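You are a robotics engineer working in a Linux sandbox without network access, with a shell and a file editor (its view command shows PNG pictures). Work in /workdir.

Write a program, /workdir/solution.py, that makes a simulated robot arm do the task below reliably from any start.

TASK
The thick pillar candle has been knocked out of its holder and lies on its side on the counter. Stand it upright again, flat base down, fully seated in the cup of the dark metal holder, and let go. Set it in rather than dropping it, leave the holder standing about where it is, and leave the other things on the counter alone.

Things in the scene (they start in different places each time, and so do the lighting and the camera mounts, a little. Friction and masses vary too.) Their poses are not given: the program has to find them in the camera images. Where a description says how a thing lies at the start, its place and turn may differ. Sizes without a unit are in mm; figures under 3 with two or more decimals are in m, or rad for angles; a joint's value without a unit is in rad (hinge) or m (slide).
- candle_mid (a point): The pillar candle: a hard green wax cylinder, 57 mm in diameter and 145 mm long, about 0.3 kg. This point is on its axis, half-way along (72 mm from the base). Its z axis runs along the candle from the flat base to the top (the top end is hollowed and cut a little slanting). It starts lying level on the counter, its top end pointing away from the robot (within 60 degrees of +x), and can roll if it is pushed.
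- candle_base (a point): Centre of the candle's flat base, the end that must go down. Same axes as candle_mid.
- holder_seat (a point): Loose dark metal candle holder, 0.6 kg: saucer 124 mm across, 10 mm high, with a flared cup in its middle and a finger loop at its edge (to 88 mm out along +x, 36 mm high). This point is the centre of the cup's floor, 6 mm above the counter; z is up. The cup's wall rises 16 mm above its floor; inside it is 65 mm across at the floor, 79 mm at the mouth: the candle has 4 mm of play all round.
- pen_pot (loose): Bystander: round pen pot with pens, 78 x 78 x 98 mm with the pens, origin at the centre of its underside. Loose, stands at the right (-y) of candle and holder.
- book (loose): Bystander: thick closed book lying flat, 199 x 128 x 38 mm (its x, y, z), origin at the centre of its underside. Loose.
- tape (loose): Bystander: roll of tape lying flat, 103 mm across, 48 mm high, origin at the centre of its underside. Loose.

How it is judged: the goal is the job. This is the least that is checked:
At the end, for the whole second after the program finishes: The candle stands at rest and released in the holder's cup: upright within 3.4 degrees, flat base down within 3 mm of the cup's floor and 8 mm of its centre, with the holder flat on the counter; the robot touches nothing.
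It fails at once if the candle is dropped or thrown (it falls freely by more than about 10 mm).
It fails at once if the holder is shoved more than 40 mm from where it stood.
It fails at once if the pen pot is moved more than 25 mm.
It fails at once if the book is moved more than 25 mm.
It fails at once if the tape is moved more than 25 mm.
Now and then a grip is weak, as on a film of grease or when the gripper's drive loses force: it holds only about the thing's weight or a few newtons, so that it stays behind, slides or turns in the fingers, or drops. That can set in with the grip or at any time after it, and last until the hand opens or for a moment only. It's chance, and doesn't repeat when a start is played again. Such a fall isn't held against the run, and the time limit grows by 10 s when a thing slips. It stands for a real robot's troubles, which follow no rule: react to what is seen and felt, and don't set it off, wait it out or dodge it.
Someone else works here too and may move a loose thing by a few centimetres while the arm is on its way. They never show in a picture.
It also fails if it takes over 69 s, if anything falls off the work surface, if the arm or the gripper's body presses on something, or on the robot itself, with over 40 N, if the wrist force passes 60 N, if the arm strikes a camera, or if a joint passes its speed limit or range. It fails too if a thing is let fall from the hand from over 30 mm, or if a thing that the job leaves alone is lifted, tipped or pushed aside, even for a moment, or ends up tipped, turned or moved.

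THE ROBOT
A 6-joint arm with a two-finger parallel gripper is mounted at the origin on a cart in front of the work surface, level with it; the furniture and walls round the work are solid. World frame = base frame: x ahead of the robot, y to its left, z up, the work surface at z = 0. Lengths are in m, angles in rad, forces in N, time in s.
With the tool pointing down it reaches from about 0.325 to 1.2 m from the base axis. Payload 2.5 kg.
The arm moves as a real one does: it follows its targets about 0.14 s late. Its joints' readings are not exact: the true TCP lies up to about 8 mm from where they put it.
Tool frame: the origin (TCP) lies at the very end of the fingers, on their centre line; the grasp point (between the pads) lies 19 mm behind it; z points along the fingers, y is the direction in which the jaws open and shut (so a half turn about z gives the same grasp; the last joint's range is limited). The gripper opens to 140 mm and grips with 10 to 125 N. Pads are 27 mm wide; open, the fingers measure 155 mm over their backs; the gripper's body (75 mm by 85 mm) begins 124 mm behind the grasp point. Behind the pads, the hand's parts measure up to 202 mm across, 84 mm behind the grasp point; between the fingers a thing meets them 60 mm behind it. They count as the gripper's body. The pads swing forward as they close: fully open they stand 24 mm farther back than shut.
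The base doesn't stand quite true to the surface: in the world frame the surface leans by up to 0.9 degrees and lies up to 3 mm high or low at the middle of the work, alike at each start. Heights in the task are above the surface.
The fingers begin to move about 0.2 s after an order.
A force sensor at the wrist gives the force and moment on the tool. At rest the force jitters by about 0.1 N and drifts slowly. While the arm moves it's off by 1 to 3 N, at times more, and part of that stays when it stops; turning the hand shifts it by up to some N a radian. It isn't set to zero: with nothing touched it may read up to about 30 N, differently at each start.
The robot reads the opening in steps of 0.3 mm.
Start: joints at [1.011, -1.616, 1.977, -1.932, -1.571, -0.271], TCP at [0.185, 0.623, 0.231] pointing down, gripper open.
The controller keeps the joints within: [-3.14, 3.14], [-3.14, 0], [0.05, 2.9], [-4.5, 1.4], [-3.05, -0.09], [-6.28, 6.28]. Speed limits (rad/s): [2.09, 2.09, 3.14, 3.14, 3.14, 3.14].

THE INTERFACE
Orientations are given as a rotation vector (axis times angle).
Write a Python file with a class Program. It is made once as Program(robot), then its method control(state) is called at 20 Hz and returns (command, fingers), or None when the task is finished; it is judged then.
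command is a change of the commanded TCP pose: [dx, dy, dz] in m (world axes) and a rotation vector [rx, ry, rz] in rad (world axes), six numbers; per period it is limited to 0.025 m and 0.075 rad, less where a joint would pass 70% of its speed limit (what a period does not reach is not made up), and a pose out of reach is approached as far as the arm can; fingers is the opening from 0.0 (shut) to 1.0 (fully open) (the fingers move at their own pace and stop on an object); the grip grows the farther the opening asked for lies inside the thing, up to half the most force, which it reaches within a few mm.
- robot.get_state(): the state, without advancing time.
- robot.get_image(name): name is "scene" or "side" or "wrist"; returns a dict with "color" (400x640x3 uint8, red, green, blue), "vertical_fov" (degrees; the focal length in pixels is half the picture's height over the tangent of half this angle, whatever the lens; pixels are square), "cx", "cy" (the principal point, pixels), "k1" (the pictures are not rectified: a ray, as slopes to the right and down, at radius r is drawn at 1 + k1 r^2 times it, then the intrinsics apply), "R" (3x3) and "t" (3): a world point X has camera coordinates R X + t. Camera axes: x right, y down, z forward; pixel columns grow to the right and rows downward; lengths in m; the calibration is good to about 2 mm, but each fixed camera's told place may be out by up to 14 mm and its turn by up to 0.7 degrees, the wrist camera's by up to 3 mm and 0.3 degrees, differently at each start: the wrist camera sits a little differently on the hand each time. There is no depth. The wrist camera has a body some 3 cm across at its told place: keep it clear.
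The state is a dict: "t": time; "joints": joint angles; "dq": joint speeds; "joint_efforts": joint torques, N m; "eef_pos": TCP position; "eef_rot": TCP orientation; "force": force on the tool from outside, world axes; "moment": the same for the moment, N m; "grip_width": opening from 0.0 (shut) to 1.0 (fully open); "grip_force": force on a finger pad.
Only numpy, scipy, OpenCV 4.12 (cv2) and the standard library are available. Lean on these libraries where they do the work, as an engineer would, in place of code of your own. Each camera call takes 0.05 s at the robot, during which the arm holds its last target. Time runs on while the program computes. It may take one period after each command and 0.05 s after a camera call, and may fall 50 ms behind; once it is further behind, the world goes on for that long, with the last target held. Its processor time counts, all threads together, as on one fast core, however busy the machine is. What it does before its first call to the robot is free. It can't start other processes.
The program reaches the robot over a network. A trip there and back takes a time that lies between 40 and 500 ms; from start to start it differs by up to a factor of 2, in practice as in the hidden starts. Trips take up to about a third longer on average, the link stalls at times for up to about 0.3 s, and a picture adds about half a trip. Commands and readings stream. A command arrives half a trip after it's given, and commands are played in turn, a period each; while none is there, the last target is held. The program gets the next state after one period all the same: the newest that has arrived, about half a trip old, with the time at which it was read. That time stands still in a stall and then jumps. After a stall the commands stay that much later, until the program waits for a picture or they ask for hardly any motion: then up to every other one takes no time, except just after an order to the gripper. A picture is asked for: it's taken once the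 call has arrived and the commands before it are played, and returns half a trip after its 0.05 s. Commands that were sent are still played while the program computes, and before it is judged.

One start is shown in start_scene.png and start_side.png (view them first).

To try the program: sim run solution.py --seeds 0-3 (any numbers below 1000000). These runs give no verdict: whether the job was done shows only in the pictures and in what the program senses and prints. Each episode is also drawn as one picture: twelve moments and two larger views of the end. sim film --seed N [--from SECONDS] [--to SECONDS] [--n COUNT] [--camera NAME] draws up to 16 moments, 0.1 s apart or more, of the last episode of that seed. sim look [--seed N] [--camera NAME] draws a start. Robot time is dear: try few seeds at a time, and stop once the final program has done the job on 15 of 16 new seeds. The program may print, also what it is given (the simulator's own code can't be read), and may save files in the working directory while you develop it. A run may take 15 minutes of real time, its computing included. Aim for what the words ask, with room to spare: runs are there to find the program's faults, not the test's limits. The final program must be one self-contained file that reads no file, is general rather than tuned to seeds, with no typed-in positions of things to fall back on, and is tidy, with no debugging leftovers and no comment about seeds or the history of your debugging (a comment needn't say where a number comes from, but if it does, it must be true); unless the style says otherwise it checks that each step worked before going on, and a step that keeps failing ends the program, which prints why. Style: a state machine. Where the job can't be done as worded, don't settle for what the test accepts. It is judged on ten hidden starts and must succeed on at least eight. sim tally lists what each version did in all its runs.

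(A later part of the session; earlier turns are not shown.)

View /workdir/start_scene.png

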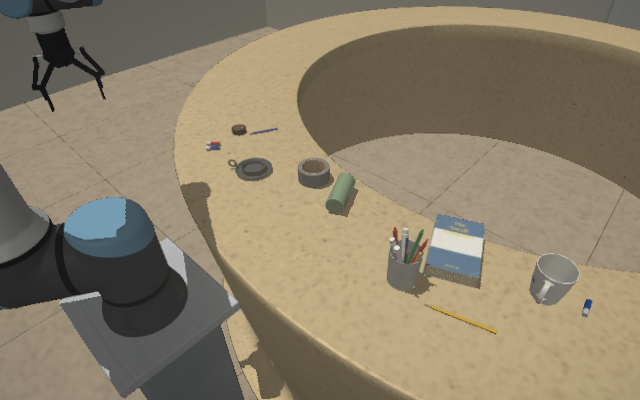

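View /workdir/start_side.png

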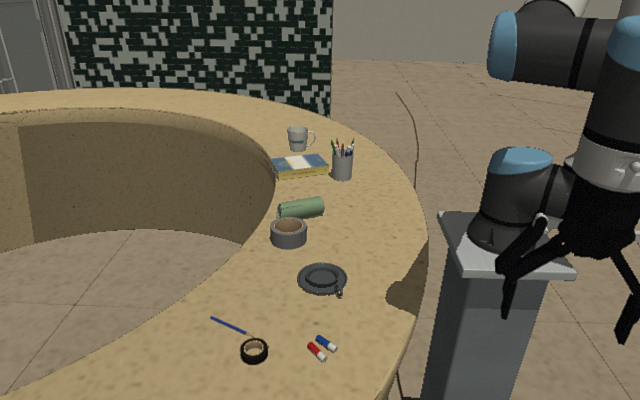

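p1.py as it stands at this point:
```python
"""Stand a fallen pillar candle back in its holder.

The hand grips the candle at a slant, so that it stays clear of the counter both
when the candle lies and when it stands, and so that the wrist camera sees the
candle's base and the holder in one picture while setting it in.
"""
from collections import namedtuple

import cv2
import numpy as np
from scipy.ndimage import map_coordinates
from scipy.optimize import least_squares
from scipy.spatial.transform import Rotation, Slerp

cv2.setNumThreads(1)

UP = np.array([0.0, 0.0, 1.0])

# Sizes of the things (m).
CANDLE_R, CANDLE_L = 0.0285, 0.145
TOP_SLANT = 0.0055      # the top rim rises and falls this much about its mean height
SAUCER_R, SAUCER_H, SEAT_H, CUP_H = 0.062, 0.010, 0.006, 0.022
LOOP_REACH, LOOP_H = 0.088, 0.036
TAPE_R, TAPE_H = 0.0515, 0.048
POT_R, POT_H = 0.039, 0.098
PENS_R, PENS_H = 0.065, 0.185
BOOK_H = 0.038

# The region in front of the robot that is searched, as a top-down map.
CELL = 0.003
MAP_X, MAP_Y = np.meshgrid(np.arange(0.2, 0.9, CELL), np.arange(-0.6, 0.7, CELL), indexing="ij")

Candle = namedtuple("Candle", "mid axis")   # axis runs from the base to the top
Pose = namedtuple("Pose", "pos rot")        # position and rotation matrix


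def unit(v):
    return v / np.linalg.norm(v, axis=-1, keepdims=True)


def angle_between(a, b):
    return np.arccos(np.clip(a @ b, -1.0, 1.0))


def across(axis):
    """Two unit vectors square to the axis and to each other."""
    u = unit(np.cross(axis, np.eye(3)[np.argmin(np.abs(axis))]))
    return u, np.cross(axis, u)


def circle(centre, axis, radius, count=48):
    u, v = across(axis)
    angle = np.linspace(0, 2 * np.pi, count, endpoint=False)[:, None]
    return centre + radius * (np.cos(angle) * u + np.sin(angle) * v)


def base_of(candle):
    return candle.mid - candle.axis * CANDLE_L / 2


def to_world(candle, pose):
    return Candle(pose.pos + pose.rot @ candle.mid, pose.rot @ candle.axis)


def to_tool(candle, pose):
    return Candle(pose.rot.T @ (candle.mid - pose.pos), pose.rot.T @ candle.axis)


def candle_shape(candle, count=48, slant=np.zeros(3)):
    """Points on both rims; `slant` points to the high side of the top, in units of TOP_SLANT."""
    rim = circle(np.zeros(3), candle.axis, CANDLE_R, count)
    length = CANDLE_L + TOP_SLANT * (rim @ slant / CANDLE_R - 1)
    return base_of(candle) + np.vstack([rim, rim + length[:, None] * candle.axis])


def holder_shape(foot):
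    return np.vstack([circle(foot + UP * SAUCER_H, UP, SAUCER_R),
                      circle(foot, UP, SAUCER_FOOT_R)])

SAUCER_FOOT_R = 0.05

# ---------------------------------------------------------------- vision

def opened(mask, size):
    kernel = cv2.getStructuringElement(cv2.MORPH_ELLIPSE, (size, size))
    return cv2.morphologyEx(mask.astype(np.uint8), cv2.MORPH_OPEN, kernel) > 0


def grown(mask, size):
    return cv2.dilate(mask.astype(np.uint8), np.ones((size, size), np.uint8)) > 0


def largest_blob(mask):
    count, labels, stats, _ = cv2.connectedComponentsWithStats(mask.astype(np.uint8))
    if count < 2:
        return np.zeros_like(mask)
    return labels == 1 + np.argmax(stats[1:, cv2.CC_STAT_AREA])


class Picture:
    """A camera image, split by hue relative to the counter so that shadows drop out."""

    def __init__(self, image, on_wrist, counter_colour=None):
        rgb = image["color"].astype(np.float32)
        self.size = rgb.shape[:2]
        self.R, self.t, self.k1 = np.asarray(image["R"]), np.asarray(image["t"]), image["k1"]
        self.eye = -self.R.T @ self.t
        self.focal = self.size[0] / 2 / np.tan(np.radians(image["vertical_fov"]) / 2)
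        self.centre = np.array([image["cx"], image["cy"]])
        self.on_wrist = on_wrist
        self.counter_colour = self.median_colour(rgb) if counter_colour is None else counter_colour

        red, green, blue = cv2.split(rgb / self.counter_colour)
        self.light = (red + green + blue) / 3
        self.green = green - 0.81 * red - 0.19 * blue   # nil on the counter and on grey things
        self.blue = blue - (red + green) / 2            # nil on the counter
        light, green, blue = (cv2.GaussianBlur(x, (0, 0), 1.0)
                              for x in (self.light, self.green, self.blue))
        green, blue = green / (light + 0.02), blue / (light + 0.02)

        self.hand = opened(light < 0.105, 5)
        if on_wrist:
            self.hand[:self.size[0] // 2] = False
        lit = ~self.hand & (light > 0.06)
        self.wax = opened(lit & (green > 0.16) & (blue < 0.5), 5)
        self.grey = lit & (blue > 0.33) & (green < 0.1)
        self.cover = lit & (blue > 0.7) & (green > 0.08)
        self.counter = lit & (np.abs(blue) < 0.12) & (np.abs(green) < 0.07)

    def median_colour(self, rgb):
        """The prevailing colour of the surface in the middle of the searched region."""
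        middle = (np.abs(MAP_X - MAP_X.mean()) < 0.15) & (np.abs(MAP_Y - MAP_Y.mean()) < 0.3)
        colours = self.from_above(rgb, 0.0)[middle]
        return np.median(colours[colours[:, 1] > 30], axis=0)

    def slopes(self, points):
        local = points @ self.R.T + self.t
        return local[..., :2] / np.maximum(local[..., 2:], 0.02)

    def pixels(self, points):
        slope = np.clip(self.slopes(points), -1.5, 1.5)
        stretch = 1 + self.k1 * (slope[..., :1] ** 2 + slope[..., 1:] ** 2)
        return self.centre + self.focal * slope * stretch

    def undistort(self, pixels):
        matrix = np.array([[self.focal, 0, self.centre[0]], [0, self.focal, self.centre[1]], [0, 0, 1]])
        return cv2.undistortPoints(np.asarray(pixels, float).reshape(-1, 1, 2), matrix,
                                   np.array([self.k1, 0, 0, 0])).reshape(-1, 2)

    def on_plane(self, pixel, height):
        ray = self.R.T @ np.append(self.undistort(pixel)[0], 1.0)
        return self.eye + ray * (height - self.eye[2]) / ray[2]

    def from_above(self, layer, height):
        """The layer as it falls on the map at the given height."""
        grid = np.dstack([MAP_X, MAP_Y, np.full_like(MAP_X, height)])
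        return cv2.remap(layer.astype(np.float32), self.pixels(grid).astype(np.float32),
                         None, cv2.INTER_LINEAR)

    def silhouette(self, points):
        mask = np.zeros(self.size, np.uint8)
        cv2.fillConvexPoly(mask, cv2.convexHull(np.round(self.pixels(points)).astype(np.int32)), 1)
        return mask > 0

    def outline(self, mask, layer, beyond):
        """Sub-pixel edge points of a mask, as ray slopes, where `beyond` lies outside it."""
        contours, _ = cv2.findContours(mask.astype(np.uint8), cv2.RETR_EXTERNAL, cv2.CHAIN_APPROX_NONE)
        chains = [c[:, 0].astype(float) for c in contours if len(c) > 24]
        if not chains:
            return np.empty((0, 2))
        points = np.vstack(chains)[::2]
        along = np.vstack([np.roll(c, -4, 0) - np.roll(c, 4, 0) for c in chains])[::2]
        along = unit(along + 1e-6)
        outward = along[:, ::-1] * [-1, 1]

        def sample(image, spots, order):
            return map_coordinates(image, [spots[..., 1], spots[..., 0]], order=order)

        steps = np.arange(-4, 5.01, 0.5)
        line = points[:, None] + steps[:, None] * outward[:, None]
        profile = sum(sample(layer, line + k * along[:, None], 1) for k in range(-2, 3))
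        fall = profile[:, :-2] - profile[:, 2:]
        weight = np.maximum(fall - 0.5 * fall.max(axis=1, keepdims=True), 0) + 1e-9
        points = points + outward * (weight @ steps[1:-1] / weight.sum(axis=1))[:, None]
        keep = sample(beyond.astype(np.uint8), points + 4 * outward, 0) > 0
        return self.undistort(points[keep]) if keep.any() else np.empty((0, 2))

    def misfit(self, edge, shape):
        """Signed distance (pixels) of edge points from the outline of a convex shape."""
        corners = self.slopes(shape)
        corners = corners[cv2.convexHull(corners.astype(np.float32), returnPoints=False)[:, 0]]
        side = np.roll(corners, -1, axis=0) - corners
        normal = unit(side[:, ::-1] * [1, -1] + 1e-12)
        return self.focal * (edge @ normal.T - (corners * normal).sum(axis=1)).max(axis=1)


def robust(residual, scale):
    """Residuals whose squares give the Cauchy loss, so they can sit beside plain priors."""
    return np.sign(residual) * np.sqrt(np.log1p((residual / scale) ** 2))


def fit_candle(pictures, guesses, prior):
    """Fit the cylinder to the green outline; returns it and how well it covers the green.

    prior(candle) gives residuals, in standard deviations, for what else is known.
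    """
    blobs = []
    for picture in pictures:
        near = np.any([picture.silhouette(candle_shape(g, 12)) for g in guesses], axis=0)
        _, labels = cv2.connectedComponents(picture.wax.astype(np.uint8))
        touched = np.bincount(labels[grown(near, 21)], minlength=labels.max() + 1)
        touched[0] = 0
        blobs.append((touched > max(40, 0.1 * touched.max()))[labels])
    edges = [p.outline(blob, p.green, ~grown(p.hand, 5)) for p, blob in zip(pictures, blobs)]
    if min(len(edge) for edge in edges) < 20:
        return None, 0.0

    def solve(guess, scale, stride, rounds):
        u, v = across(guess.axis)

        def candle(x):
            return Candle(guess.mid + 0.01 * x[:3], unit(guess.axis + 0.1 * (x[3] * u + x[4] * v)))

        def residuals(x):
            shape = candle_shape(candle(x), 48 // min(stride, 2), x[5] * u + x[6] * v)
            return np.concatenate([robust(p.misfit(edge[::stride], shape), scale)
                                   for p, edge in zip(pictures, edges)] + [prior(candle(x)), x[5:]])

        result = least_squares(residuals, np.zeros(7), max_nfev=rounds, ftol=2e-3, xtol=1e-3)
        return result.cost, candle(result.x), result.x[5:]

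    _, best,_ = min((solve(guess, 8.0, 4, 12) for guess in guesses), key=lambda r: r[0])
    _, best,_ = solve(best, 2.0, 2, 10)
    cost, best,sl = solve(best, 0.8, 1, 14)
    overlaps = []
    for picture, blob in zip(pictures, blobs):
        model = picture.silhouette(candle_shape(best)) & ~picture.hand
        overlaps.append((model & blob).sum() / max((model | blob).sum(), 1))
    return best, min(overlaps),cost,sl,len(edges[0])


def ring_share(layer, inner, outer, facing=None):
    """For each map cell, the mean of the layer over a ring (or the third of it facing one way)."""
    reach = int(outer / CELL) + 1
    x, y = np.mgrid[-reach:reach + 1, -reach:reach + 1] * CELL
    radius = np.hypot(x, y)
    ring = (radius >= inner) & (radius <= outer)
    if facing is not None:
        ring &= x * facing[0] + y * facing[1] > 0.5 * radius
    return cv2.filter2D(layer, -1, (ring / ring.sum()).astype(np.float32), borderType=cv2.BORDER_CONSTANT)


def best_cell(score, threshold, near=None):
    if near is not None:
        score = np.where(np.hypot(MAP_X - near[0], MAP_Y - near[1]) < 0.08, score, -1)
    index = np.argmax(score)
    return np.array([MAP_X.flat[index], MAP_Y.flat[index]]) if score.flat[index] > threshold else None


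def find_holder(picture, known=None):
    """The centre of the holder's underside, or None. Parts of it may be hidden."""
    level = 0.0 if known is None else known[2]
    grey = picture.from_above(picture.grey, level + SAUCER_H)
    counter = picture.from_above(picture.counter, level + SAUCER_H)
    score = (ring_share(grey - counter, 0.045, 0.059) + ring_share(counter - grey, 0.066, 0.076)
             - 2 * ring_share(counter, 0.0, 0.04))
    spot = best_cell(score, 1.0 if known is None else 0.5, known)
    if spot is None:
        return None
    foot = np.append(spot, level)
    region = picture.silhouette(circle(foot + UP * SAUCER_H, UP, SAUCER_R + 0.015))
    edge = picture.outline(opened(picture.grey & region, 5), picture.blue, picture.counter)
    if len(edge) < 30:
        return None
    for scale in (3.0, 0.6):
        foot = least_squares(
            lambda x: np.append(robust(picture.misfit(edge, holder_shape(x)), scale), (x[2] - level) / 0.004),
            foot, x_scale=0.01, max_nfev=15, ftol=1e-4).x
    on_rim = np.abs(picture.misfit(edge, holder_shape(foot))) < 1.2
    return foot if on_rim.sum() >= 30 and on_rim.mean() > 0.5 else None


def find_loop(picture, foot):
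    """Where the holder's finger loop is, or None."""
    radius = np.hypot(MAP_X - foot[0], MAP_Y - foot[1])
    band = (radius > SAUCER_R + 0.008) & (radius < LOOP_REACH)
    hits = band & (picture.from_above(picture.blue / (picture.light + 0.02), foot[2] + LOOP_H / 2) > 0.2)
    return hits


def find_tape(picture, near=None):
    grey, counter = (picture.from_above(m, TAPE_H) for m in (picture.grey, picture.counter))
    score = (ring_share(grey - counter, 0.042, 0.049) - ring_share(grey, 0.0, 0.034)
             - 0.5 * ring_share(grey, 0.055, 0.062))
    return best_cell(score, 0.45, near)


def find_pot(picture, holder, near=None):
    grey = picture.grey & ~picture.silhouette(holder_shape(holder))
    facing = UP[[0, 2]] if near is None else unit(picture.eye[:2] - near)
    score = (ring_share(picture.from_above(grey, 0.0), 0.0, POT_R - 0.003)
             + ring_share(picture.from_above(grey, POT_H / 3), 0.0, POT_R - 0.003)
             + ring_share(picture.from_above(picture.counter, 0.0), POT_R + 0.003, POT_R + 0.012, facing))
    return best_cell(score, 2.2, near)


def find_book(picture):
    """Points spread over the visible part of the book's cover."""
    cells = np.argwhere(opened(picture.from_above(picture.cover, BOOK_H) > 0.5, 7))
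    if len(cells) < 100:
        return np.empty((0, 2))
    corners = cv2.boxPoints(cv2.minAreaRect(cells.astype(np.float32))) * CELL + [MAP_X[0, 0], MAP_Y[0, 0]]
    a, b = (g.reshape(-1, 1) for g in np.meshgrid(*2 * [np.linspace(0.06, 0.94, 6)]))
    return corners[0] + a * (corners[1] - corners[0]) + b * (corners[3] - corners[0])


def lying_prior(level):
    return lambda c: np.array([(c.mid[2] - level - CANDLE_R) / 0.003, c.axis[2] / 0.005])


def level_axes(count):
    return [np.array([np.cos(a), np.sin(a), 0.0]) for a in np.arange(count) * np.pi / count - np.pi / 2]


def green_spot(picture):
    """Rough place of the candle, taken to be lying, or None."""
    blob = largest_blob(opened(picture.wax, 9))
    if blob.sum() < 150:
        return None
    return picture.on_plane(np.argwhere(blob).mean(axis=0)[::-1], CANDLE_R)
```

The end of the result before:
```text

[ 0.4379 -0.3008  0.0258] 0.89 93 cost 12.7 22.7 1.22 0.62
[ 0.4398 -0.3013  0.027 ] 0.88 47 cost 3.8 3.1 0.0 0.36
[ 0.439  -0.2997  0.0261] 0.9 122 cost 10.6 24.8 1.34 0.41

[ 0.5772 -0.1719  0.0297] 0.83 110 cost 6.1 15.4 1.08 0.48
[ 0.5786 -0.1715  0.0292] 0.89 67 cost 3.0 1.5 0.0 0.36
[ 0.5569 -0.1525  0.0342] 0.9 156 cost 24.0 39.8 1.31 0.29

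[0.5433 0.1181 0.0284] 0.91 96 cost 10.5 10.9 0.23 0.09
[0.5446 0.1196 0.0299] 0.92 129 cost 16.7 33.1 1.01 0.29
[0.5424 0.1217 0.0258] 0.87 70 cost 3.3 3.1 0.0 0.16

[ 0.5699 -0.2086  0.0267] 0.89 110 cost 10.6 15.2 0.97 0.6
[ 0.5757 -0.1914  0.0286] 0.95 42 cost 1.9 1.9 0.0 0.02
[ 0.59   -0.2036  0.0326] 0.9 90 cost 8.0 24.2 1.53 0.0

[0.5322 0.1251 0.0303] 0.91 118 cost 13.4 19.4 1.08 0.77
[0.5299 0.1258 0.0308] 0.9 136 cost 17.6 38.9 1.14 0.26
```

```bash
cd /workdir; python3 - <<'E'
s=open('p1.py').read()
s=s.replace('''SAUCER_FOOT_R = 0.05

''','\n').replace('LOOP_REACH, LOOP_H','SAUCER_FOOT_R = 0.05\nLOOP_REACH, LOOP_H',1)
s=s.replace('''Pose = namedtuple("Pose", "pos rot")        # position and rotation matrix
''','''Pose = namedtuple("Pose", "pos rot")        # position and rotation matrix
Fit = namedtuple("Fit", "candle overlap cost")
''')
s=s.replace('''# The region in front''','''# The arm: link lengths (m), joint range (rad) and joint speed limits (rad/s).
SHOULDER_H, UPPER_ARM, FOREARM = 0.1807, 0.6127, 0.57155
WRIST_SIDE, WRIST_STEP, WRIST_TO_TCP = 0.17415, 0.11985, 0.3597
JOINT_LOW = np.array([-3.0, -3.0, 0.3, -4.3, -2.75, -6.1])
JOINT_HIGH = np.array([3.0, -0.1, 2.65, 1.2, -0.4, 6.1])
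JOINT_SPEED = np.array([2.09, 2.09, 3.14, 3.14, 3.14, 3.14])
PERIOD = 0.05

# The gripper (m).
FULL_OPENING = 0.140
GRASP_DEPTH = 0.019     # from the TCP back to the point between the pads
SQUEEZE = 0.044         # opening asked for while holding the candle
HELD_WIDTH = 0.050      # any narrower and the candle is gone

STANDOFF = 0.075        # distance from which the hand looks before it moves in
HOVER_GAP = 0.040       # base above the cup's floor on arrival: clears the finger loop
ENTRY_GAP = 0.021       # base above the cup's floor for the last look: clears the rim
TOUCH_FORCE = 4.5
PLACEABLE_SLANT = np.radians([24, 68])      # between the fingers and the candle's base direction

# The region in front''')
s=s.replace('''        return None, 0.0

    def solve''','''        return None

    def solve''')
a=s.index('        return result.cost, candle(result.x), result');b=s.index('def ring_share')
s=s[:a]+'''        return result.cost, candle(result.x)

    _, best = min((solve(guess, 6.0, 4, 10) for guess in guesses), key=lambda r: r[0])
    _, best = solve(best, 2.0, 2, 6)
    cost, best = solve(best, 0.8, 1, 14)
    overlaps = []
    for picture, blob in zip(pictures, blobs):
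        model = picture.silhouette(candle_shape(best)) & ~picture.hand
        overlaps.append((model & blob).sum() / max((model | blob).sum(), 1))
    return Fit(best, min(overlaps), cost) if min(overlaps) > 0.7 else None


'''+s[b:]
s=s.replace("returns it and how well it covers the green.","None if it doesn't match.")
a=s.index('def find_loop');b=s.index('def find_tape')
s=s[:a]+'''def find_loop(picture, foot):
    """Points on the holder's finger loop."""
    radius = np.hypot(MAP_X - foot[0], MAP_Y - foot[1])
    tint = picture.from_above(picture.blue / (picture.light + 0.02), foot[2] + LOOP_H / 2)
    hits = (radius > SAUCER_R + 0.01) & (radius < LOOP_REACH) & (tint > 0.2)
    points = np.column_stack([MAP_X[hits], MAP_Y[hits]])
    return points[::len(points) // 10 + 1]


'''+s[b:]
a=s.index('def find_book')
s=s[:a]+'''def find_book(picture):
    """Points spread over the visible part of the book's cover."""
    cells = cv2.findNonZero(opened(picture.from_above(picture.cover, BOOK_H) > 0.5, 7).astype(np.uint8))
    cover = np.zeros(MAP_X.shape, np.uint8)
    if cells is not None:
        cv2.fillConvexPoly(cover, cv2.convexHull(cells), 1)
    inside = cv2.erode(cover, np.ones((5, 5), np.uint8))[::7, ::7] > 0
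    return np.column_stack([MAP_X[::7, ::7][inside], MAP_Y[::7, ::7][inside]])


def green_spot(picture):
    """Rough place of the candle, or None."""
    blob = largest_blob(opened(picture.wax, 9))
    if blob.sum() < 150:
        return None
    return picture.on_plane(np.argwhere(blob).mean(axis=0)[::-1], CANDLE_R)


def heading(angle):
    return np.array([np.cos(angle), np.sin(angle), 0.0])


def lowest_point(candle):
    rise = abs(candle.axis[2])
    return candle.mid[2] - rise * CANDLE_L / 2 - np.sqrt(max(1 - rise ** 2, 0)) * CANDLE_R


def resting_prior(candle):
    """The candle rests on the counter or the holder; most likely it is level or upright."""
    pitch = np.arcsin(np.clip(candle.axis[2], -1, 1))
    lean = candle.axis[:2] if abs(pitch) > np.pi / 4 else np.array([pitch, 0.0])
    return np.append(1.5 * robust(lean, 0.01), 1.5 * robust(lowest_point(candle), 0.005))


def lying_prior(candle):
    return np.array([(candle.mid[2] - CANDLE_R) / 0.004, candle.axis[2] / 0.005])


def held_prior(tool, before):
    """The candle is centred between the pads, and most likely sits there as it did before."""
    def residuals(candle):
        now = to_tool(candle, tool)
        normal = np.cross(now.axis, [0.0, 1.0, 0.0])
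        return np.array([(now.mid[1] - before.mid[1]) / 0.001, (now.axis[1] - before.axis[1]) / 0.005,
                         1.5 * robust(normal @ before.axis, 0.015),
                         1.5 * robust(normal @ (now.mid - before.mid), 0.002)])
    return residuals


# ---------------------------------------------------------------- arm and hand geometry

def arm_posture(pos, rot):
    """Joint angles (elbow up; NaN out of reach) and link end points for a series of TCP poses."""
    tool_x, tool_z = rot[:, :, 0], rot[:, :, 2]
    wrist = pos - WRIST_TO_TCP * tool_z
    with np.errstate(invalid="ignore"):
        pan = np.arctan2(wrist[:, 1], wrist[:, 0]) - np.arcsin(WRIST_SIDE / np.hypot(*wrist[:, :2].T))
        ahead = np.column_stack([np.cos(pan), np.sin(pan), 0 * pan])
        left = np.cross(UP, ahead)
        step = unit(np.cross(tool_z, left))
        knuckle = wrist - WRIST_STEP * step
        out, high = np.vecdot(knuckle, ahead), knuckle[:, 2] - SHOULDER_H
        bend = np.arccos((out ** 2 + high ** 2 - UPPER_ARM ** 2 - FOREARM ** 2) / (2 * UPPER_ARM * FOREARM))
    lift = np.arctan2(high, out) + np.arctan2(FOREARM * np.sin(bend), UPPER_ARM + FOREARM * np.cos(bend))
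    pitch = np.arctan2(-step[:, 2], np.vecdot(step, ahead)) - np.pi / 2
    swing = -np.arccos(np.clip(np.vecdot(tool_z, left), -1, 1))
    spin = np.arctan2(np.vecdot(np.cross(step, tool_x), tool_z), np.vecdot(step, tool_x))
    joints = np.column_stack([pan, -lift, bend, pitch + lift - bend, swing, np.unwrap(spin)])
    shoulder = SHOULDER_H * UP + 0 * pos
    elbow = shoulder + UPPER_ARM * (np.cos(lift)[:, None] * ahead + np.sin(lift)[:, None] * UP)
    links = [(0 * pos, shoulder, 0.1), (shoulder, shoulder + 0.176 * left, 0.1),
             (shoulder + 0.176 * left, elbow + 0.176 * left, 0.07),
             (elbow + 0.039 * left, knuckle - 0.135 * left, 0.055)]
    return joints, np.stack([wrist, knuckle, knuckle - 0.135 * left], axis=1), links


def hand_balls(opening, camera):
    """The hand as balls (x, y, z, radius) in the tool frame; the body's balls come last."""
    pad, link = opening / 2 + 0.008, opening / 2 + 0.031
    corners = [(0.0135, pad, -0.003), (0.0135, pad, -0.025), (0.0135, pad + 0.006, -0.05),
               (0.018, link, -0.075), (0.018, link, -0.103), (0.02, 0.07, -0.14)]
    balls = [(i * x, j * y, z, 0.0) for x, y, z in corners for i in (-1, 1) for j in (-1, 1)]
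    balls += [(0, 0, z, 0.05) for z in (-0.16, -0.2, -0.25)] + [(*camera, 0.025)]
    return np.array(balls)


def segment_distance(points, start, end):
    line = (end - start)[:, None]
    offset = points - start[:, None]
    share = np.clip(np.vecdot(offset, line) / np.vecdot(line, line), 0, 1)
    return np.linalg.norm(offset - share[..., None] * line, axis=-1)


def room(poses, balls, posts, last_joint=None):
    """Least distance of hand and wrist from the posts (x, y, radius, height) along the poses.

    It is -1 where the arm would leave its range, or meet itself or the counter.
    """
    joints, wrist, links = arm_posture(*poses)
    joints[:, 5] += 0 if last_joint is None else last_joint - joints[0, 5]
    if not np.all((joints > JOINT_LOW) & (joints < JOINT_HIGH)):
        return -1.0
    hand = poses.pos[:, None] + balls[:, :3] @ poses.rot.transpose(0, 2, 1)
    points = np.concatenate([hand, wrist], axis=1)
    radii = np.append(balls[:, 3], [0.065] * 3)
    for index, (start, end, radius) in enumerate(links):
        which = slice(-7, -3) if index == len(links) - 1 else slice(-7, -1)
        if np.min(segment_distance(points[:, which], start, end) - radii[which]) < radius + 0.025:
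            return -1.0
    if np.min(points[..., 2] - radii) < -0.004:
        return -1.0
    aside = np.hypot(points[..., :1] - posts[:, 0], points[..., 1:2] - posts[:, 1]) - posts[:, 2]
    above = points[..., 2:] - posts[:, 3]
    gap = np.hypot(np.maximum(aside, 0), np.maximum(above, 0)) + np.minimum(np.maximum(aside, above), 0)
    return np.min(gap - radii[:, None])


def turn_between(a, b):
    return Rotation.from_matrix(b @ a.T).as_rotvec()


def shifted(pose, offset):
    return Pose(pose.pos + offset, pose.rot)


def route(waypoints, per_leg=14):
    """Poses along straight legs through the waypoints."""
    knots = np.arange(len(waypoints))
    at = np.linspace(0, knots[-1], per_leg * knots[-1] + 1)
    pos = np.column_stack([np.interp(at, knots, [w.pos[i] for w in waypoints]) for i in range(3)])
    return Pose(pos, Slerp(knots, Rotation.from_matrix([w.rot for w in waypoints]))(at).as_matrix())


def trajectory(waypoints, speed, ramp):
    """One pose per period along the route, within the speed limits, with ramps of `ramp` periods."""
    path = route(waypoints)
    turns = Rotation.from_matrix(path.rot)
    durations = np.max([np.linalg.norm(np.diff(path.pos, axis=0), axis=1) / speed,
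                        (turns[1:] * turns[:-1].inv()).magnitude() / 1.3,
                        np.nan_to_num(np.abs(np.diff(arm_posture(*path)[0], axis=0))
                                      / (0.55 * JOINT_SPEED)).max(axis=1)], axis=0)
    times = np.append(0, np.cumsum(durations + 1e-6))
    ticks = np.linspace(0, times[-1], int(times[-1] / PERIOD) + 2)
    ticks = np.concatenate([np.zeros(ramp - 1), ticks[1:], np.full(ramp - 1, times[-1])])
    quats = Slerp(times, turns)(ticks).as_quat()
    quats[1:] *= np.cumprod(np.sign(np.vecdot(quats[1:], quats[:-1])))[:, None]
    series = np.column_stack([np.interp(ticks, times, p) for p in path.pos.T] + [quats])
    series = np.lib.stride_tricks.sliding_window_view(series, ramp, axis=0).mean(axis=-1)
    return [Pose(*p) for p in zip(series[:, :3], Rotation.from_quat(series[:, 3:]).as_matrix())]


def frame(axis, inward):
    return np.column_stack([axis, inward, np.cross(axis, inward)])


def grip_pose(candle, inward, slant, along):
    """The TCP pose that grips `along` above the base, the fingers at `slant` to the base direction.

    `inward` is the direction, square to the candle, from which side the hand comes.
    The camera is on the side of the base.
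    """
    z = -candle.axis * np.cos(slant) + inward * np.sin(slant)
    x = -candle.axis * np.sin(slant) - inward * np.cos(slant)
    return Pose(base_of(candle) + along * candle.axis + GRASP_DEPTH * z, np.column_stack([x, np.cross(z, x), z]))


def inward_of(held):
    """The `inward` direction of a candle in the hand, in the tool frame."""
    return unit(np.cross([0.0, 1.0, 0.0], held.axis))


def slant_of(held):
    return np.arctan2(-held.axis[0], -held.axis[2])


def pose_for(held, goal, inward):
    """The TCP pose that brings the held candle to `goal`, the hand coming from the given side."""
    rot = frame(goal.axis, inward) @ frame(held.axis, inward_of(held)).T
    return Pose(goal.mid - rot @ held.mid, rot)


def standing_on(point):
    return Candle(point + UP * CANDLE_L / 2, UP)


def posts_of(points, radius, height):
    points = np.reshape(points, (-1, 2))
    return np.column_stack([points, np.full(len(points), radius), np.broadcast_to(height, len(points))])


# ---------------------------------------------------------------- the state machine

class GiveUp(Exception):
    """The job can't go on; the message says why."""


class Program:
    """Each state is a generator that yields commands and returns the next state."""

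    OVERVIEW = Pose(np.array([0.6, -0.05, 0.45]), np.diag([-1.0, 1.0, -1.0]))
    MAX_VISITS = 6

    def __init__(self, robot):
        self.robot = robot
        self.state = None
        self.target = None              # the commanded TCP pose
        self.opening = FULL_OPENING
        self.camera = None              # the wrist camera's place in the tool frame
        self.counter_colour = None
        self.holder = self.tape = self.pot = None
        self.loop = self.book = np.empty((0, 2))
        self.candle = None              # where it rests, in the world
        self.level = True               # whether it is known to lie flat on the counter
        self.sureness = 0.0             # evidence that its ends are the right way round
        self.held = None                # where it sits in the hand, in the tool frame
        self.grasp = None
        self.machine = self.run()

    def control(self, state):
        self.state = state
        return next(self.machine, None)

    def run(self):
        self.target = self.tool()
        step, visits = self.survey, Counter()
        try:
            while step is not None:
                visits[step] += 1
                if visits[step] > self.MAX_VISITS:
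                    raise GiveUp(f"step '{step.__name__}' keeps failing")
                self.report(step.__name__)
                step = yield from step()
            self.report("done: the candle stands in the holder")
        except GiveUp as reason:
            self.report(f"giving up: {reason}")

    def report(self, text):
        print(f"[{self.state['t']:5.1f} s] {text}")

    # ---- moving

    def tool(self):
        return Pose(np.array(self.state["eef_pos"]), Rotation.from_rotvec(self.state["eef_rot"]).as_matrix())

    def width(self):
        return self.state["grip_width"] * FULL_OPENING

    def command(self, pose):
        change = np.append(pose.pos - self.target.pos, turn_between(self.target.rot, pose.rot))
        self.target = pose
        return change, self.opening / FULL_OPENING

    def wait(self, periods):
        for _ in range(periods):
            yield self.command(self.target)

    def move(self, waypoints, speed=0.42, ramp=7, stop=None):
        """Move through the waypoints; False if `stop()` cut the move short."""
        poses = trajectory([self.target] + waypoints, speed, ramp)
        for index, pose in enumerate(poses):
            if stop is not None and stop():
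                for later in poses[index:index + 3]:
                    yield self.command(route([self.target, later], 3)._make(
                        part[1] for part in route([self.target, later], 3)))
                return False
            yield self.command(pose)
        return True

    def settle(self):
        """Wait until the arm is seen at rest, and take up any command that fell short."""
        start = self.state["t"]
        while self.state["t"] < start + 1.6:
            yield from self.wait(1)
            if (np.linalg.norm(self.tool().pos - self.target.pos) < 0.0006
                    and np.abs(self.state["dq"]).max() < 0.01):
                return
        if np.abs(self.state["dq"]).max() < 0.01:
            self.target = self.tool()

    def resting_force(self):
        yield from self.settle()
        readings = []
        for _ in range(3):
            yield from self.wait(1)
            readings.append(self.state["force"])
        return np.mean(readings, axis=0)

    def lower_until_touch(self, gap, overrun):
        """Go down until the wrist feels support, expected after `gap`; returns whether it did.

        The target stays only a little below the last reported height, so that the
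        force stays small however late the readings come.
        """
        zero = yield from self.resting_force()
        expected = self.target.pos[2] - gap
        while self.width() > HELD_WIDTH:
            height = self.tool().pos[2]
            if self.state["force"][2] - zero[2] > TOUCH_FORCE:
                yield self.command(shifted(self.target, UP * max(height - self.target.pos[2], 0)))
                return True
            if height < expected - overrun + 0.0004:
                break
            floor = max(min(expected + 0.003, height - 0.0018), height - 0.007, expected - overrun)
            yield self.command(shifted(self.target, -UP * np.clip(self.target.pos[2] - floor, 0, 0.0015)))
        return False

    def set_opening(self, opening):
        """Order the fingers and wait until they have got there or stopped on something."""
        self.opening = opening
        start, widths = self.state["t"], {}
        first = self.width()
        while self.state["t"] < start + 2.5:
            yield from self.wait(1)
            widths[self.state["t"]] = self.width()
            recent = list(widths.values())[-4:]
            under_way = abs(self.width() - first) > 0.003
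            if abs(self.width() - opening) < 0.002 or (
                    under_way and len(recent) == 4 and np.ptp(recent) < 0.0005):
                return

    def let_slip(self):
        return self.width() < HELD_WIDTH

    # ---- seeing

    def look(self, pause=7):
        """A wrist picture once the arm has caught up, and the tool pose it was taken from."""
        yield from self.wait(pause)
        picture = Picture(self.robot.get_image("wrist"), self.counter_colour)
        self.state = self.robot.get_state()
        tool = self.tool()
        self.counter_colour = picture.counter_colour
        if self.camera is None:
            self.camera = tool.rot.T @ (picture.eye - tool.pos)
        return picture, tool

    def note_bystanders(self, picture):
        tape = find_tape(picture, self.tape)
        pot = find_pot(picture, self.holder, self.pot)
        self.tape = self.tape if tape is None else tape
        self.pot = self.pot if pot is None else pot

    def note_holder(self, picture):
        foot = find_holder(picture, self.holder)
        if foot is not None:
            self.holder, self.loop = foot, find_loop(picture, foot)
        return foot is not None

    def note_candle(self, pictures, guesses):
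        """Fit the resting candle, and weigh which end is the slanting top."""
        prior = lying_prior if self.level else resting_prior
        fit = fit_candle(pictures, guesses, prior)
        if fit is None:
            return False
        if fit.candle.axis @ guesses[0].axis < 0:
            fit = fit_candle(pictures, [reversed_candle(fit.candle)], prior) or fit
        self.candle = fit.candle
        if self.sureness < 25:
            other = fit_candle(pictures, [reversed_candle(fit.candle)], prior)
            self.sureness += 0 if other is None else other.cost - fit.cost
            if self.sureness < 0:
                self.candle, self.sureness = other.candle, -self.sureness
        return True

    def note_held(self, picture, tool):
        """Find the candle in the hand; False if it isn't seen between the pads."""
        prior = held_prior(tool, self.held)
        pads = np.array([0.0, 0.0, -GRASP_DEPTH])
        fit = fit_candle([picture], [to_world(self.held, tool)], prior)
        if fit is None or fit.overlap < 0.88:
            guesses = []
            for angle in np.radians([0, -25, 25, -55, 55, -90]):
                turn = Rotation.from_rotvec([0, angle, 0]).as_matrix()
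                for slide in (0.0, 0.035):
                    mid = pads + turn @ (self.held.mid - slide * self.held.axis - pads)
                    guesses.append(to_world(Candle(mid, turn @ self.held.axis), tool))
            fit = fit_candle([picture], guesses, prior)
        if fit is None:
            return False
        self.held = to_tool(fit.candle, tool)
        return True

    # ---- planning

    def posts(self, with_holder=True):
        """The things on the counter as upright cylinders."""
        posts = [posts_of(self.book, 0.02, BOOK_H), posts_of(self.tape, TAPE_R, TAPE_H),
                 posts_of(self.pot, POT_R, POT_H), posts_of(self.pot, PENS_R, PENS_H)]
        if with_holder:
            posts += [posts_of(self.holder[:2], SAUCER_R, SAUCER_H), posts_of(self.holder[:2], 0.042, CUP_H),
                      posts_of(self.loop, 0.004, LOOP_H)]
        return np.vstack(posts)

    def room_along(self, waypoints, balls, posts):
        return room(route([self.target] + waypoints, 10), balls, posts, self.state["joints"][5])

    def plan_grasp(self):
        """The best grip on the resting candle: (pose, inward direction, opening)."""
        candle, posts = self.candle, self.posts()
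        if candle.axis[2] > 0.7:
            sides = [heading(a) for a in np.radians(np.arange(0, 360, 30))]
            shapes = [(45, 0.080), (45, 0.1), (58, 0.080)]
        else:
            sides = [-UP]
            shapes = product((45, 53, 61, 90), (0.076, 0.064, 0.09, 0.052))
        options = []
        for (slant, along), side, opening in product(shapes, sides, (0.1, 0.085, 0.074)):
            inward = unit(side - candle.axis * (side @ candle.axis))
            pose = grip_pose(candle, inward, np.radians(slant), along)
            gap = room(route([shifted(pose, -STANDOFF * inward), pose], 2), hand_balls(opening, self.camera), posts)
            cost = (abs(slant - 45) / 15 + abs(along - 0.076) / 0.015 + (0.1 - opening) / 0.02
                    + max(0.018 - gap, 0) / 0.002
                    + 0.5 * np.linalg.norm(turn_between(self.target.rot, pose.rot)))
            if gap > 0.002:
                options.append((cost, Grasp(pose, inward, opening)))
        if not options:
            raise GiveUp("there is no room to grip the candle")
        return min(options, key=lambda option: option[0])[1]

    def plan_approach(self, goal):
        """Waypoints that take the empty hand to `goal` clear of everything, the candle included."""
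        spine = self.candle.mid + np.linspace(-0.05, 0.05, 5)[:, None] * self.candle.axis
        posts = np.vstack([self.posts(), posts_of(spine[:, :2], CANDLE_R, spine[:, 2] + CANDLE_R)])
        balls = hand_balls(max(self.opening, self.width()), self.camera)
        high = [shifted(p, UP * max(0.27 - p.pos[2], 0.01)) for p in (self.target, goal)]
        needed = min(0.03, room(route([self.target] * 2, 1), balls, posts),
                     room(route([goal] * 2, 1), balls, posts)) - 0.004
        for waypoints in ([goal], [shifted(goal, 0.08 * UP), goal], high + [goal], [high[0], self.OVERVIEW, high[1], goal]):
            if self.room_along(waypoints, balls, posts) > max(needed, -0.5):
                return waypoints
        raise GiveUp("there is no clear way to the candle")

    def plan_carry(self, goals):
        """Waypoints that take the held candle to the best of the goal poses, or None."""
        empty = hand_balls(2 * CANDLE_R, self.camera)
        body = self.held.mid + np.linspace(-0.04, 0.04, 3)[:, None] * self.held.axis
        loaded = np.vstack([posts_of(candle_shape(self.held, 8)[:, :2], 0, 0) * [1, 1, 0, 0]
                            + np.outer(candle_shape(self.held, 8)[:, 2], [0, 0, 1, 0]),
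                            np.column_stack([body, np.full(3, CANDLE_R)]), empty])
        posts, options = self.posts(), []
        for goal in goals:
            if room(route([goal, shifted(goal, -HOVER_GAP * UP)], 1), empty, posts) < 0.015:
                continue
            turn = np.linalg.norm(turn_between(self.target.rot, goal.rot))
            out = np.hypot(*(goal.pos - WRIST_TO_TCP * goal.rot[:, 2])[:2])
            options.append((turn + max(0.5 - out, 0) * 8, goal))
        options.sort(key=lambda option: option[0])
        for height in (0.1, 0.135, 0.17, 0.28):
            for _, goal in options[:5]:
                waypoints = [shifted(p, UP * max(height - p.pos[2], 0.001)) for p in (self.target, goal)] + [goal]
                path = route(waypoints[:2], 16)
                if (room(path, loaded, self.posts(with_holder=False)) > 0.025
                        and room(path, loaded, posts) > 0.006
                        and self.room_along(waypoints, empty, posts) > -0.5):
                    return waypoints
        return None

    def above_seat(self, gap, inward=None):
        """The TCP pose that holds the candle upright, `gap` above the cup's floor."""
        if inward is None:
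            inward = unit(self.target.rot @ inward_of(self.held) * [1, 1, 0])
        return pose_for(self.held, standing_on(self.holder + UP * (SEAT_H + gap)), inward)

    def seat_error(self, candle):
        """Sideways offset, height and tilt of the candle's base against the cup's floor."""
        offset = base_of(candle) - self.holder
        return np.hypot(*offset[:2]), offset[2] - SEAT_H, angle_between(candle.axis, UP)

    def placeable(self):
        along = (np.array([0.0, 0.0, -GRASP_DEPTH]) - base_of(self.held)) @ self.held.axis
        return PLACEABLE_SLANT[0] < slant_of(self.held) < PLACEABLE_SLANT[1] and 0.045 < along < 0.125

    # ---- states

    def survey(self):
        """Find everything from above. The candle starts level, its top away from the robot."""
        yield from self.move([self.OVERVIEW])
        yield from self.settle()
        picture, _ = yield from self.look(0)
        spot = green_spot(picture)
        self.sureness = np.inf
        if spot is None or not self.note_candle([picture], [Candle(spot, heading(a)) for a in (0, -0.8, 0.8, 1.5)]):
            self.report("the candle isn't seen")
            return self.survey
        self.sureness = 100 * self.candle.axis[0]
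        if not self.note_holder(picture):
            self.report("the holder isn't seen")
            return self.survey
        self.note_bystanders(picture)
        self.book = find_book(picture)
        if self.tape is None or self.pot is None:
            self.report("the tape or the pen pot isn't seen")
            return self.survey
        return self.approach

    def approach(self):
        """Come to the standoff and look again, until the candle is seen where it's expected."""
        self.grasp = self.plan_grasp()
        for _ in range(5):
            self.opening = max(self.grasp.opening, 0.11)
            yield from self.move(self.plan_approach(shifted(self.grasp.pose, -STANDOFF * self.grasp.inward)))
            picture, _ = yield from self.look()
            if not self.note_candle([picture], [self.candle]):
                self.report("the candle isn't where it was")
                return self.search
            self.note_holder(picture)
            self.note_bystanders(picture)
            self.grasp = self.plan_grasp()
            miss = self.grasp.pose.pos - STANDOFF * self.grasp.inward - self.target.pos
            if np.linalg.norm(miss) < 0.012 and np.linalg.norm(turn_between(self.target.rot, self.grasp.pose.rot)) < 0.1:
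                return self.grip
        return self.search

    def grip(self):
        """Move in, close the fingers, and check that they hold the candle."""
        pose, inward, opening = self.grasp
        standoff = shifted(pose, -STANDOFF * inward)
        if opening < 0.095:
            yield from self.set_opening(opening)
        self.opening = opening
        zero = np.array(self.state["force"])

        def blocked():
            return np.linalg.norm(self.state["force"] - zero) > 10

        arrived = yield from self.move([shifted(pose, -0.85 * STANDOFF * inward), shifted(pose, -0.02 * inward)], 0.12, 4, blocked)
        arrived = arrived and (yield from self.move([pose], 0.04, 3, blocked))
        if arrived:
            yield from self.wait(2)
            yield from self.set_opening(SQUEEZE)
            if abs(self.width() - 2 * CANDLE_R) < 0.006 and self.state["grip_force"] > 20:
                picture, tool = yield from self.look(0)
                if self.note_candle([picture], [self.candle]):
                    self.held = to_tool(self.candle, tool)
                    return self.lift
            self.report(f"no firm grip: {1000 * self.width():.0f} mm, {self.state['grip_force']:.0f} N")
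            yield from self.set_opening(opening)
        else:
            self.report("the fingers met something on the way in")
        yield from self.move([standoff], 0.15)
        return self.approach

    def lift(self):
        """Raise the candle a little and check that it came along."""
        before = self.held
        yield from self.move([shifted(self.target, 0.025 * UP)], 0.1, 5)
        picture, tool = yield from self.look(5)
        if self.let_slip() or not self.note_held(picture, tool) or has_slipped(before, self.held):
            self.report("the candle didn't come along")
            yield from self.move([self.grasp.pose], 0.04, 3)
            yield from self.set_opening(self.grasp.opening)
            yield from self.move([shifted(self.grasp.pose, -STANDOFF * self.grasp.inward)], 0.15)
            return self.approach
        return self.carry if self.placeable() else self.put_down

    def carry(self):
        """Turn the candle upright on the way to the holder."""
        waypoints = self.plan_carry([self.above_seat(HOVER_GAP, heading(a)) for a in np.radians(np.arange(0, 360, 15))])
        if waypoints is None:
            raise GiveUp("there is no clear way to the holder")
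        arrived = yield from self.move(waypoints, 0.28, 9, self.let_slip)
        return self.align if arrived else self.search

    def align(self):
        """Centre the base just above the cup, seeing both in one picture."""
        for _ in range(6):
            picture, tool = yield from self.look()
            if self.let_slip():
                return self.search
            if not self.note_held(picture, tool) or not self.placeable():
                return self.put_down
            if not self.note_holder(picture):
                self.report("the holder isn't seen")
                continue
            offset, gap, tilt = self.seat_error(to_world(self.held, tool))
            if offset < 0.003 and gap < ENTRY_GAP + 0.004 and tilt < 0.03:
                yield from self.move([self.above_seat(gap)], 0.03, 2)
                return self.seat
            near = offset < 0.012 and tilt < 0.1
            over = self.above_seat(max(gap, ENTRY_GAP) if near else HOVER_GAP)
            if near:
                waypoints = [over, self.above_seat(ENTRY_GAP)]
            else:
                waypoints = [shifted(self.target, UP * max(HOVER_GAP - gap, 0)), over]
            yield from self.move(waypoints, 0.08, 4)
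        raise GiveUp("the candle can't be lined up with the cup")

    def seat(self):
        """Lower the candle onto the cup's floor, and check that it is there."""
        _, gap, _ = self.seat_error(to_world(self.held, self.target))
        touched = yield from self.lower_until_touch(gap, 0.006)
        picture, tool = yield from self.look(3)
        if self.let_slip():
            return self.search
        if self.note_held(picture, tool):
            self.note_holder(picture)
            offset, gap, tilt = self.seat_error(to_world(self.held, tool))
            self.report(f"touched: {touched}, offset {1000 * offset:.1f} mm, gap {1000 * gap:.1f} mm, tilt {np.degrees(tilt):.1f} deg")
            if offset < 0.007 and gap < (0.004 if touched else 0.002) and tilt < 0.08:
                return self.release
        yield from self.move([shifted(self.target, 0.025 * UP)], 0.05, 4)
        return self.align

    def release(self):
        """Let go, draw back, and check that the candle stands in the cup."""
        yield from self.withdraw()
        picture, _ = yield from self.look()
        self.note_holder(picture)
        if not self.note_candle([picture], [self.candle]):
            return self.search
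        return None if self.is_seated() else self.approach

    def is_seated(self):
        offset, gap, tilt = self.seat_error(self.candle)
        self.report(f"candle {1000 * offset:.1f} mm off the cup's centre, {1000 * gap:.1f} mm above its floor, "
                    f"tilted {np.degrees(tilt):.1f} degrees")
        return offset < 0.0075 and gap < 0.005 and tilt < np.radians(3.4)

    def withdraw(self):
        self.candle, self.level, self.sureness = to_world(self.held, self.target), False, np.inf
        outward = -self.target.rot @ inward_of(self.held)
        yield from self.set_opening(0.1)
        yield from self.move([shifted(self.target, STANDOFF * outward + 0.03 * UP)], 0.15, 5)

    def put_down(self):
        raise GiveUp("todo put_down")
        yield

    def search(self):
        raise GiveUp("todo search")
        yield
'''
s=s.replace("from collections import namedtuple","from collections import Counter, namedtuple\nfrom itertools import product")
s=s.replace('Fit = namedtuple','Grasp = namedtuple("Grasp", "pose inward opening")\nFit = namedtuple')
s=s.replace("image, on_wrist, counter","image, counter").replace("        self.on_wrist = on_wrist\n","").replace("        if on_wrist:\n            self.hand[","        self.hand[")
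s=s.replace('''def to_world(''','''def reversed_candle(candle):
    return Candle(candle.mid, -candle.axis)


def has_slipped(before, after):
    return (np.linalg.norm(base_of(after) - base_of(before)) > 0.008
            or angle_between(before.axis, after.axis) > 0.1)


def to_world(''')
open('solution.py','w').write(s)
E
cat > mkdev.py <<'E'
import sys
s=open('solution.py').read()
s+='''
import pickle,time
class Rec:
    def __init__(s,r): s.r=r; s.ims=[]
    def get_state(s): return s.r.get_state()
    def get_image(s,n):
        im=s.r.get_image(n); s.ims.append((n,im,s.r.get_state())); return im
Base=Program
class Program(Base):
    def __init__(s,r):
        super().__init__(Rec(r)); s.log=[]; s.fn=f'data/run_{int(time.time()*1000)}.pkl'; s.msgs=[]; s.notes=[]; print(s.fn)
    def report(s,t):
        super().report(t); s.msgs.append((s.state['t'],t)); s.dump()
    def dump(s):
        if s.msgs[-1][1].startswith(('done','giving','search','put_')): s.save()
    def save(s): pickle.dump((s.log,s.robot.ims,s.msgs,s.notes),open(s.fn,'wb'))
    def control(s,st):
        try: c=super().control(st)
        except Exception: s.save(); raise
        s.log.append((st,s.target.pos.copy(),s.opening))
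        if c is None: s.save()
        return c
    def note_held(s,p,t):
        r=super().note_held(p,t); s.notes.append((len(s.robot.ims)-1,'c',tuple(to_world(s.held,t))))
        if VERB: print('   held',r,np.round(base_of(s.held)*1e3,1),np.round(np.degrees(slant_of(s.held)),1),np.round(s.held.axis[1],3),'world base',np.round(base_of(to_world(s.held,t))*1e3,1))
        return r
    def note_candle(s,p,g):
        r=super().note_candle(p,g)
        if r: s.notes.append((len(s.robot.ims)-1,'c',tuple(s.candle)))
        if VERB: print('   candle',r,r and (np.round(s.candle.mid*1e3,1).tolist(),np.round(s.candle.axis,3).tolist(),round(float(s.sureness),1)))
        return r
    def note_holder(s,p):
        r=super().note_holder(p)
        if r: s.notes.append((len(s.robot.ims)-1,'h',s.holder))
        if VERB and r: print('   holder',np.round(s.holder*1e3,1))
        return r
'''+f"VERB={sys.argv[1]}\n"+(open(sys.argv[2]).read() if len(sys.argv)>2 else '')
open('dev.py','w').write(s)
E
cat > t4.py <<'E'
import pickle,glob
from solution import *
np.set_printoptions(precision=4,suppress=True,linewidth=150)
log=pickle.load(open(sorted(glob.glob('data/sv*'))[-1],'rb'))[0][::20]
j=arm_posture(np.array([s['eef_pos'] for s in log]),Rotation.from_rotvec([s['eef_rot'] for s in log]).as_matrix())[0]
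print(j-[s['joints'] for s in log])
c=Candle(np.array([.5,0,.03]),heading(.3)); p=grip_pose(c,-UP,.8,.076); h=to_tool(c,p); print(p.rot@inward_of(h),slant_of(h))
E
python3 t4.py
```

```text
[[-0.0002 -0.0007  0.0006  0.0002  0.     -0.0002]
 [-0.0003 -0.0008  0.0006  0.0002 -0.     -0.0003]
 [-0.0003 -0.001   0.0007  0.0003  0.     -0.0003]
 [-0.0003 -0.0009  0.0008  0.0001  0.     -0.0003]
 [-0.0003 -0.0008  0.0008  0.     -0.     -0.0003]
 [-0.0003 -0.0011  0.0011 -0.     -0.0001 -0.0002]
 [-0.0002 -0.0012  0.0012 -0.     -0.0001 -0.0002]
 [-0.0004 -0.0012  0.0012 -0.     -0.0002 -0.0003]]
[ 0. -0. -1.] 0.8
```

```bash
cd /workdir; python3 - <<'E'
s=open('solution.py').read()
a=s.index('        poses = trajectory([self.target]');b=s.index('    def settle')
s=s[:a]+'''        for pose in trajectory([self.target] + waypoints, speed, ramp):
            if stop is not None and stop():
                return False
            yield self.command(pose)
        return True

'''+s[b:]
a=s.index('        self.state = self.robot.get_state()');b=s.index('    def note_bystanders')
s=s[:a]+'''        self.counter_colour = picture.counter_colour
        if self.camera is None:
            tool = self.tool()
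            self.camera = Pose(tool.rot.T @ (picture.eye - tool.pos), tool.rot.T @ picture.R.T)
        self.state = self.robot.get_state()
        rot = picture.R.T @ self.camera.rot.T
        return picture, Pose(picture.eye - rot @ self.camera.pos, rot)

'''+s[b:]
s=s.replace("(*camera, 0.025)","(*camera.pos, 0.025)").replace("camera's place in","camera's pose in")
open('solution.py','w').write(s)
E
python3 mkdev.py 1; sim run dev.py --seeds 0
```

```text
seed 0: ran (38.89 s, 1.47 s of it while the program computed)
  peaks (forces smoothed over 0.04 s; joint_speed as a share of its limit): {'wrist_N': 29.29, 'joint_speed': 0.56}
  printed:
    data/run_1799217817135.pkl
    [  0.0 s] survey
       candle True ([535.0, 129.5, 25.5], [0.452, 0.892, 0.0], inf)
       holder [479.7 -74.   -1.6]
    [  2.9 s] approach
       candle True ([536.5, 135.8, 35.9], [0.447, 0.895, 0.006], 45.2)
       holder [482.4 -68.3   1.3]
    [  5.1 s] grip
       candle True ([535.1, 131.9, 30.2], [0.455, 0.89, 0.004], 45.2)
    [  7.5 s] lift
       held True [52.1  0.2 42.5] 43.9 -0.005 world base [501.8  67.2  53.5]
    [  8.5 s] carry
    [ 10.4 s] align
       held True [52.6  0.  43.2] 43.8 -0.001 world base [482.4 -68.2  46.1]
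       holder [478.1 -68.6   4. ]
       held True [52.6  0.  42.8] 43.8 -0.001 world base [477.8 -68.8  31.1]
       holder [478.1 -68.7   4.1]
    [ 12.1 s] seat
       held True [51.   0.1 39.1] 44.5 -0.002 world base [477.9 -70.1  14.7]
       holder [478.  -68.7   4.3]
    [ 14.2 s] touched: True, offset 1.4 mm, gap 4.4 mm, tilt 0.7 deg
    [ 15.0 s] align
       held True [52.7  0.  42.2] 44.2 -0.001 world base [477.8 -69.1  36.2]
       holder [478.2 -68.6   4.1]
       held True [52.7  0.  42.4] 44.0 -0.0 world base [478.  -68.3  30.8]
       holder [478.1 -68.8   4.2]
    [ 16.5 s] seat
       held True [51.   0.1 39.4] 44.3 -0.001 world base [478.  -69.6  14.4]
       holder [478.  -68.7   4.2]
    [ 18.6 s] touched: True, offset 0.9 mm, gap 4.2 mm, tilt 0.3 deg
    [ 19.4 s] align
       held True [52.7  0.1 42.2] 44.2 -0.002 world base [477.8 -68.8  36.1]
       holder [478.2 -68.6   4.1]
       held True [52.7  0.1 42.6] 44.1 -0.001 world base [478.1 -68.2  30.6]
       holder [478.2 -68.7   4.1]
    [ 21.0 s] seat
       held True [50.9  0.2 38.9] 44.7 -0.003 world base [477.8 -70.   14.9]
       holder [478.  -68.6   4.2]
    [ 23.0 s] touched: True, offset 1.3 mm, gap 4.7 mm, tilt 0.6 deg
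    [ 23.8 s] align
       held True [52.8  0.1 42.1] 44.4 -0.001 world base [477.9 -69.   36.1]
       holder [478.1 -68.7   4.1]
       held True [52.8  0.  42.5] 44.2 -0.001 world base [478.  -68.4  30.7]
       holder [478.1 -68.7   4.1]
    [ 25.4 s] seat
       held True [50.7  0.2 38.9] 44.6 -0.003 world base [478.1 -69.8  14.8]
       holder [478.  -68.7   4.2]
    [ 27.6 s] touched: True, offset 1.1 mm, gap 4.5 mm, tilt 0.4 deg
    [ 28.4 s] align
       held True [52.8  0.  42.5] 44.3 -0.001 world base [477.9 -68.6  35.5]
       holder [478.2 -68.6   4.1]
       held True [52.7  0.  42.6] 44.0 -0.0 world base [478.  -68.4  30.8]
       holder [478.1 -68.7   4.1]
    [ 30.1 s] seat
       held True [51.   0.2 39.2] 44.5 -0.002 world base [477.8 -69.8  14.6]
       holder [478.  -68.7   4.3]
    [ 32.3 s] touched: True, offset 1.1 mm, gap 4.3 mm, tilt 0.5 deg
    [ 33.1 s] align
       held True [52.7  0.  42.4] 44.2 -0.001 world base [477.8 -68.8  35.9]
       holder [478.2 -68.6   4.1]
       held True [52.7  0.  42.4] 44.0 -0.001 world base [478.  -68.4  30.9]
       holder [478.1 -68.7   4.1]
    [ 34.7 s] seat
       held True [51.1  0.1 39.1] 44.7 -0.002 world base [477.9 -69.9  14.6]
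       holder [478.  -68.7   4.2]
    [ 36.7 s] touched: True, offset 1.2 mm, gap 4.4 mm, tilt 0.7 deg
    [ 37.5 s] giving up: step 'align' keeps failing
seed 0 drawn, picture: /workdir/pics/film_6_0.png
1 run
```

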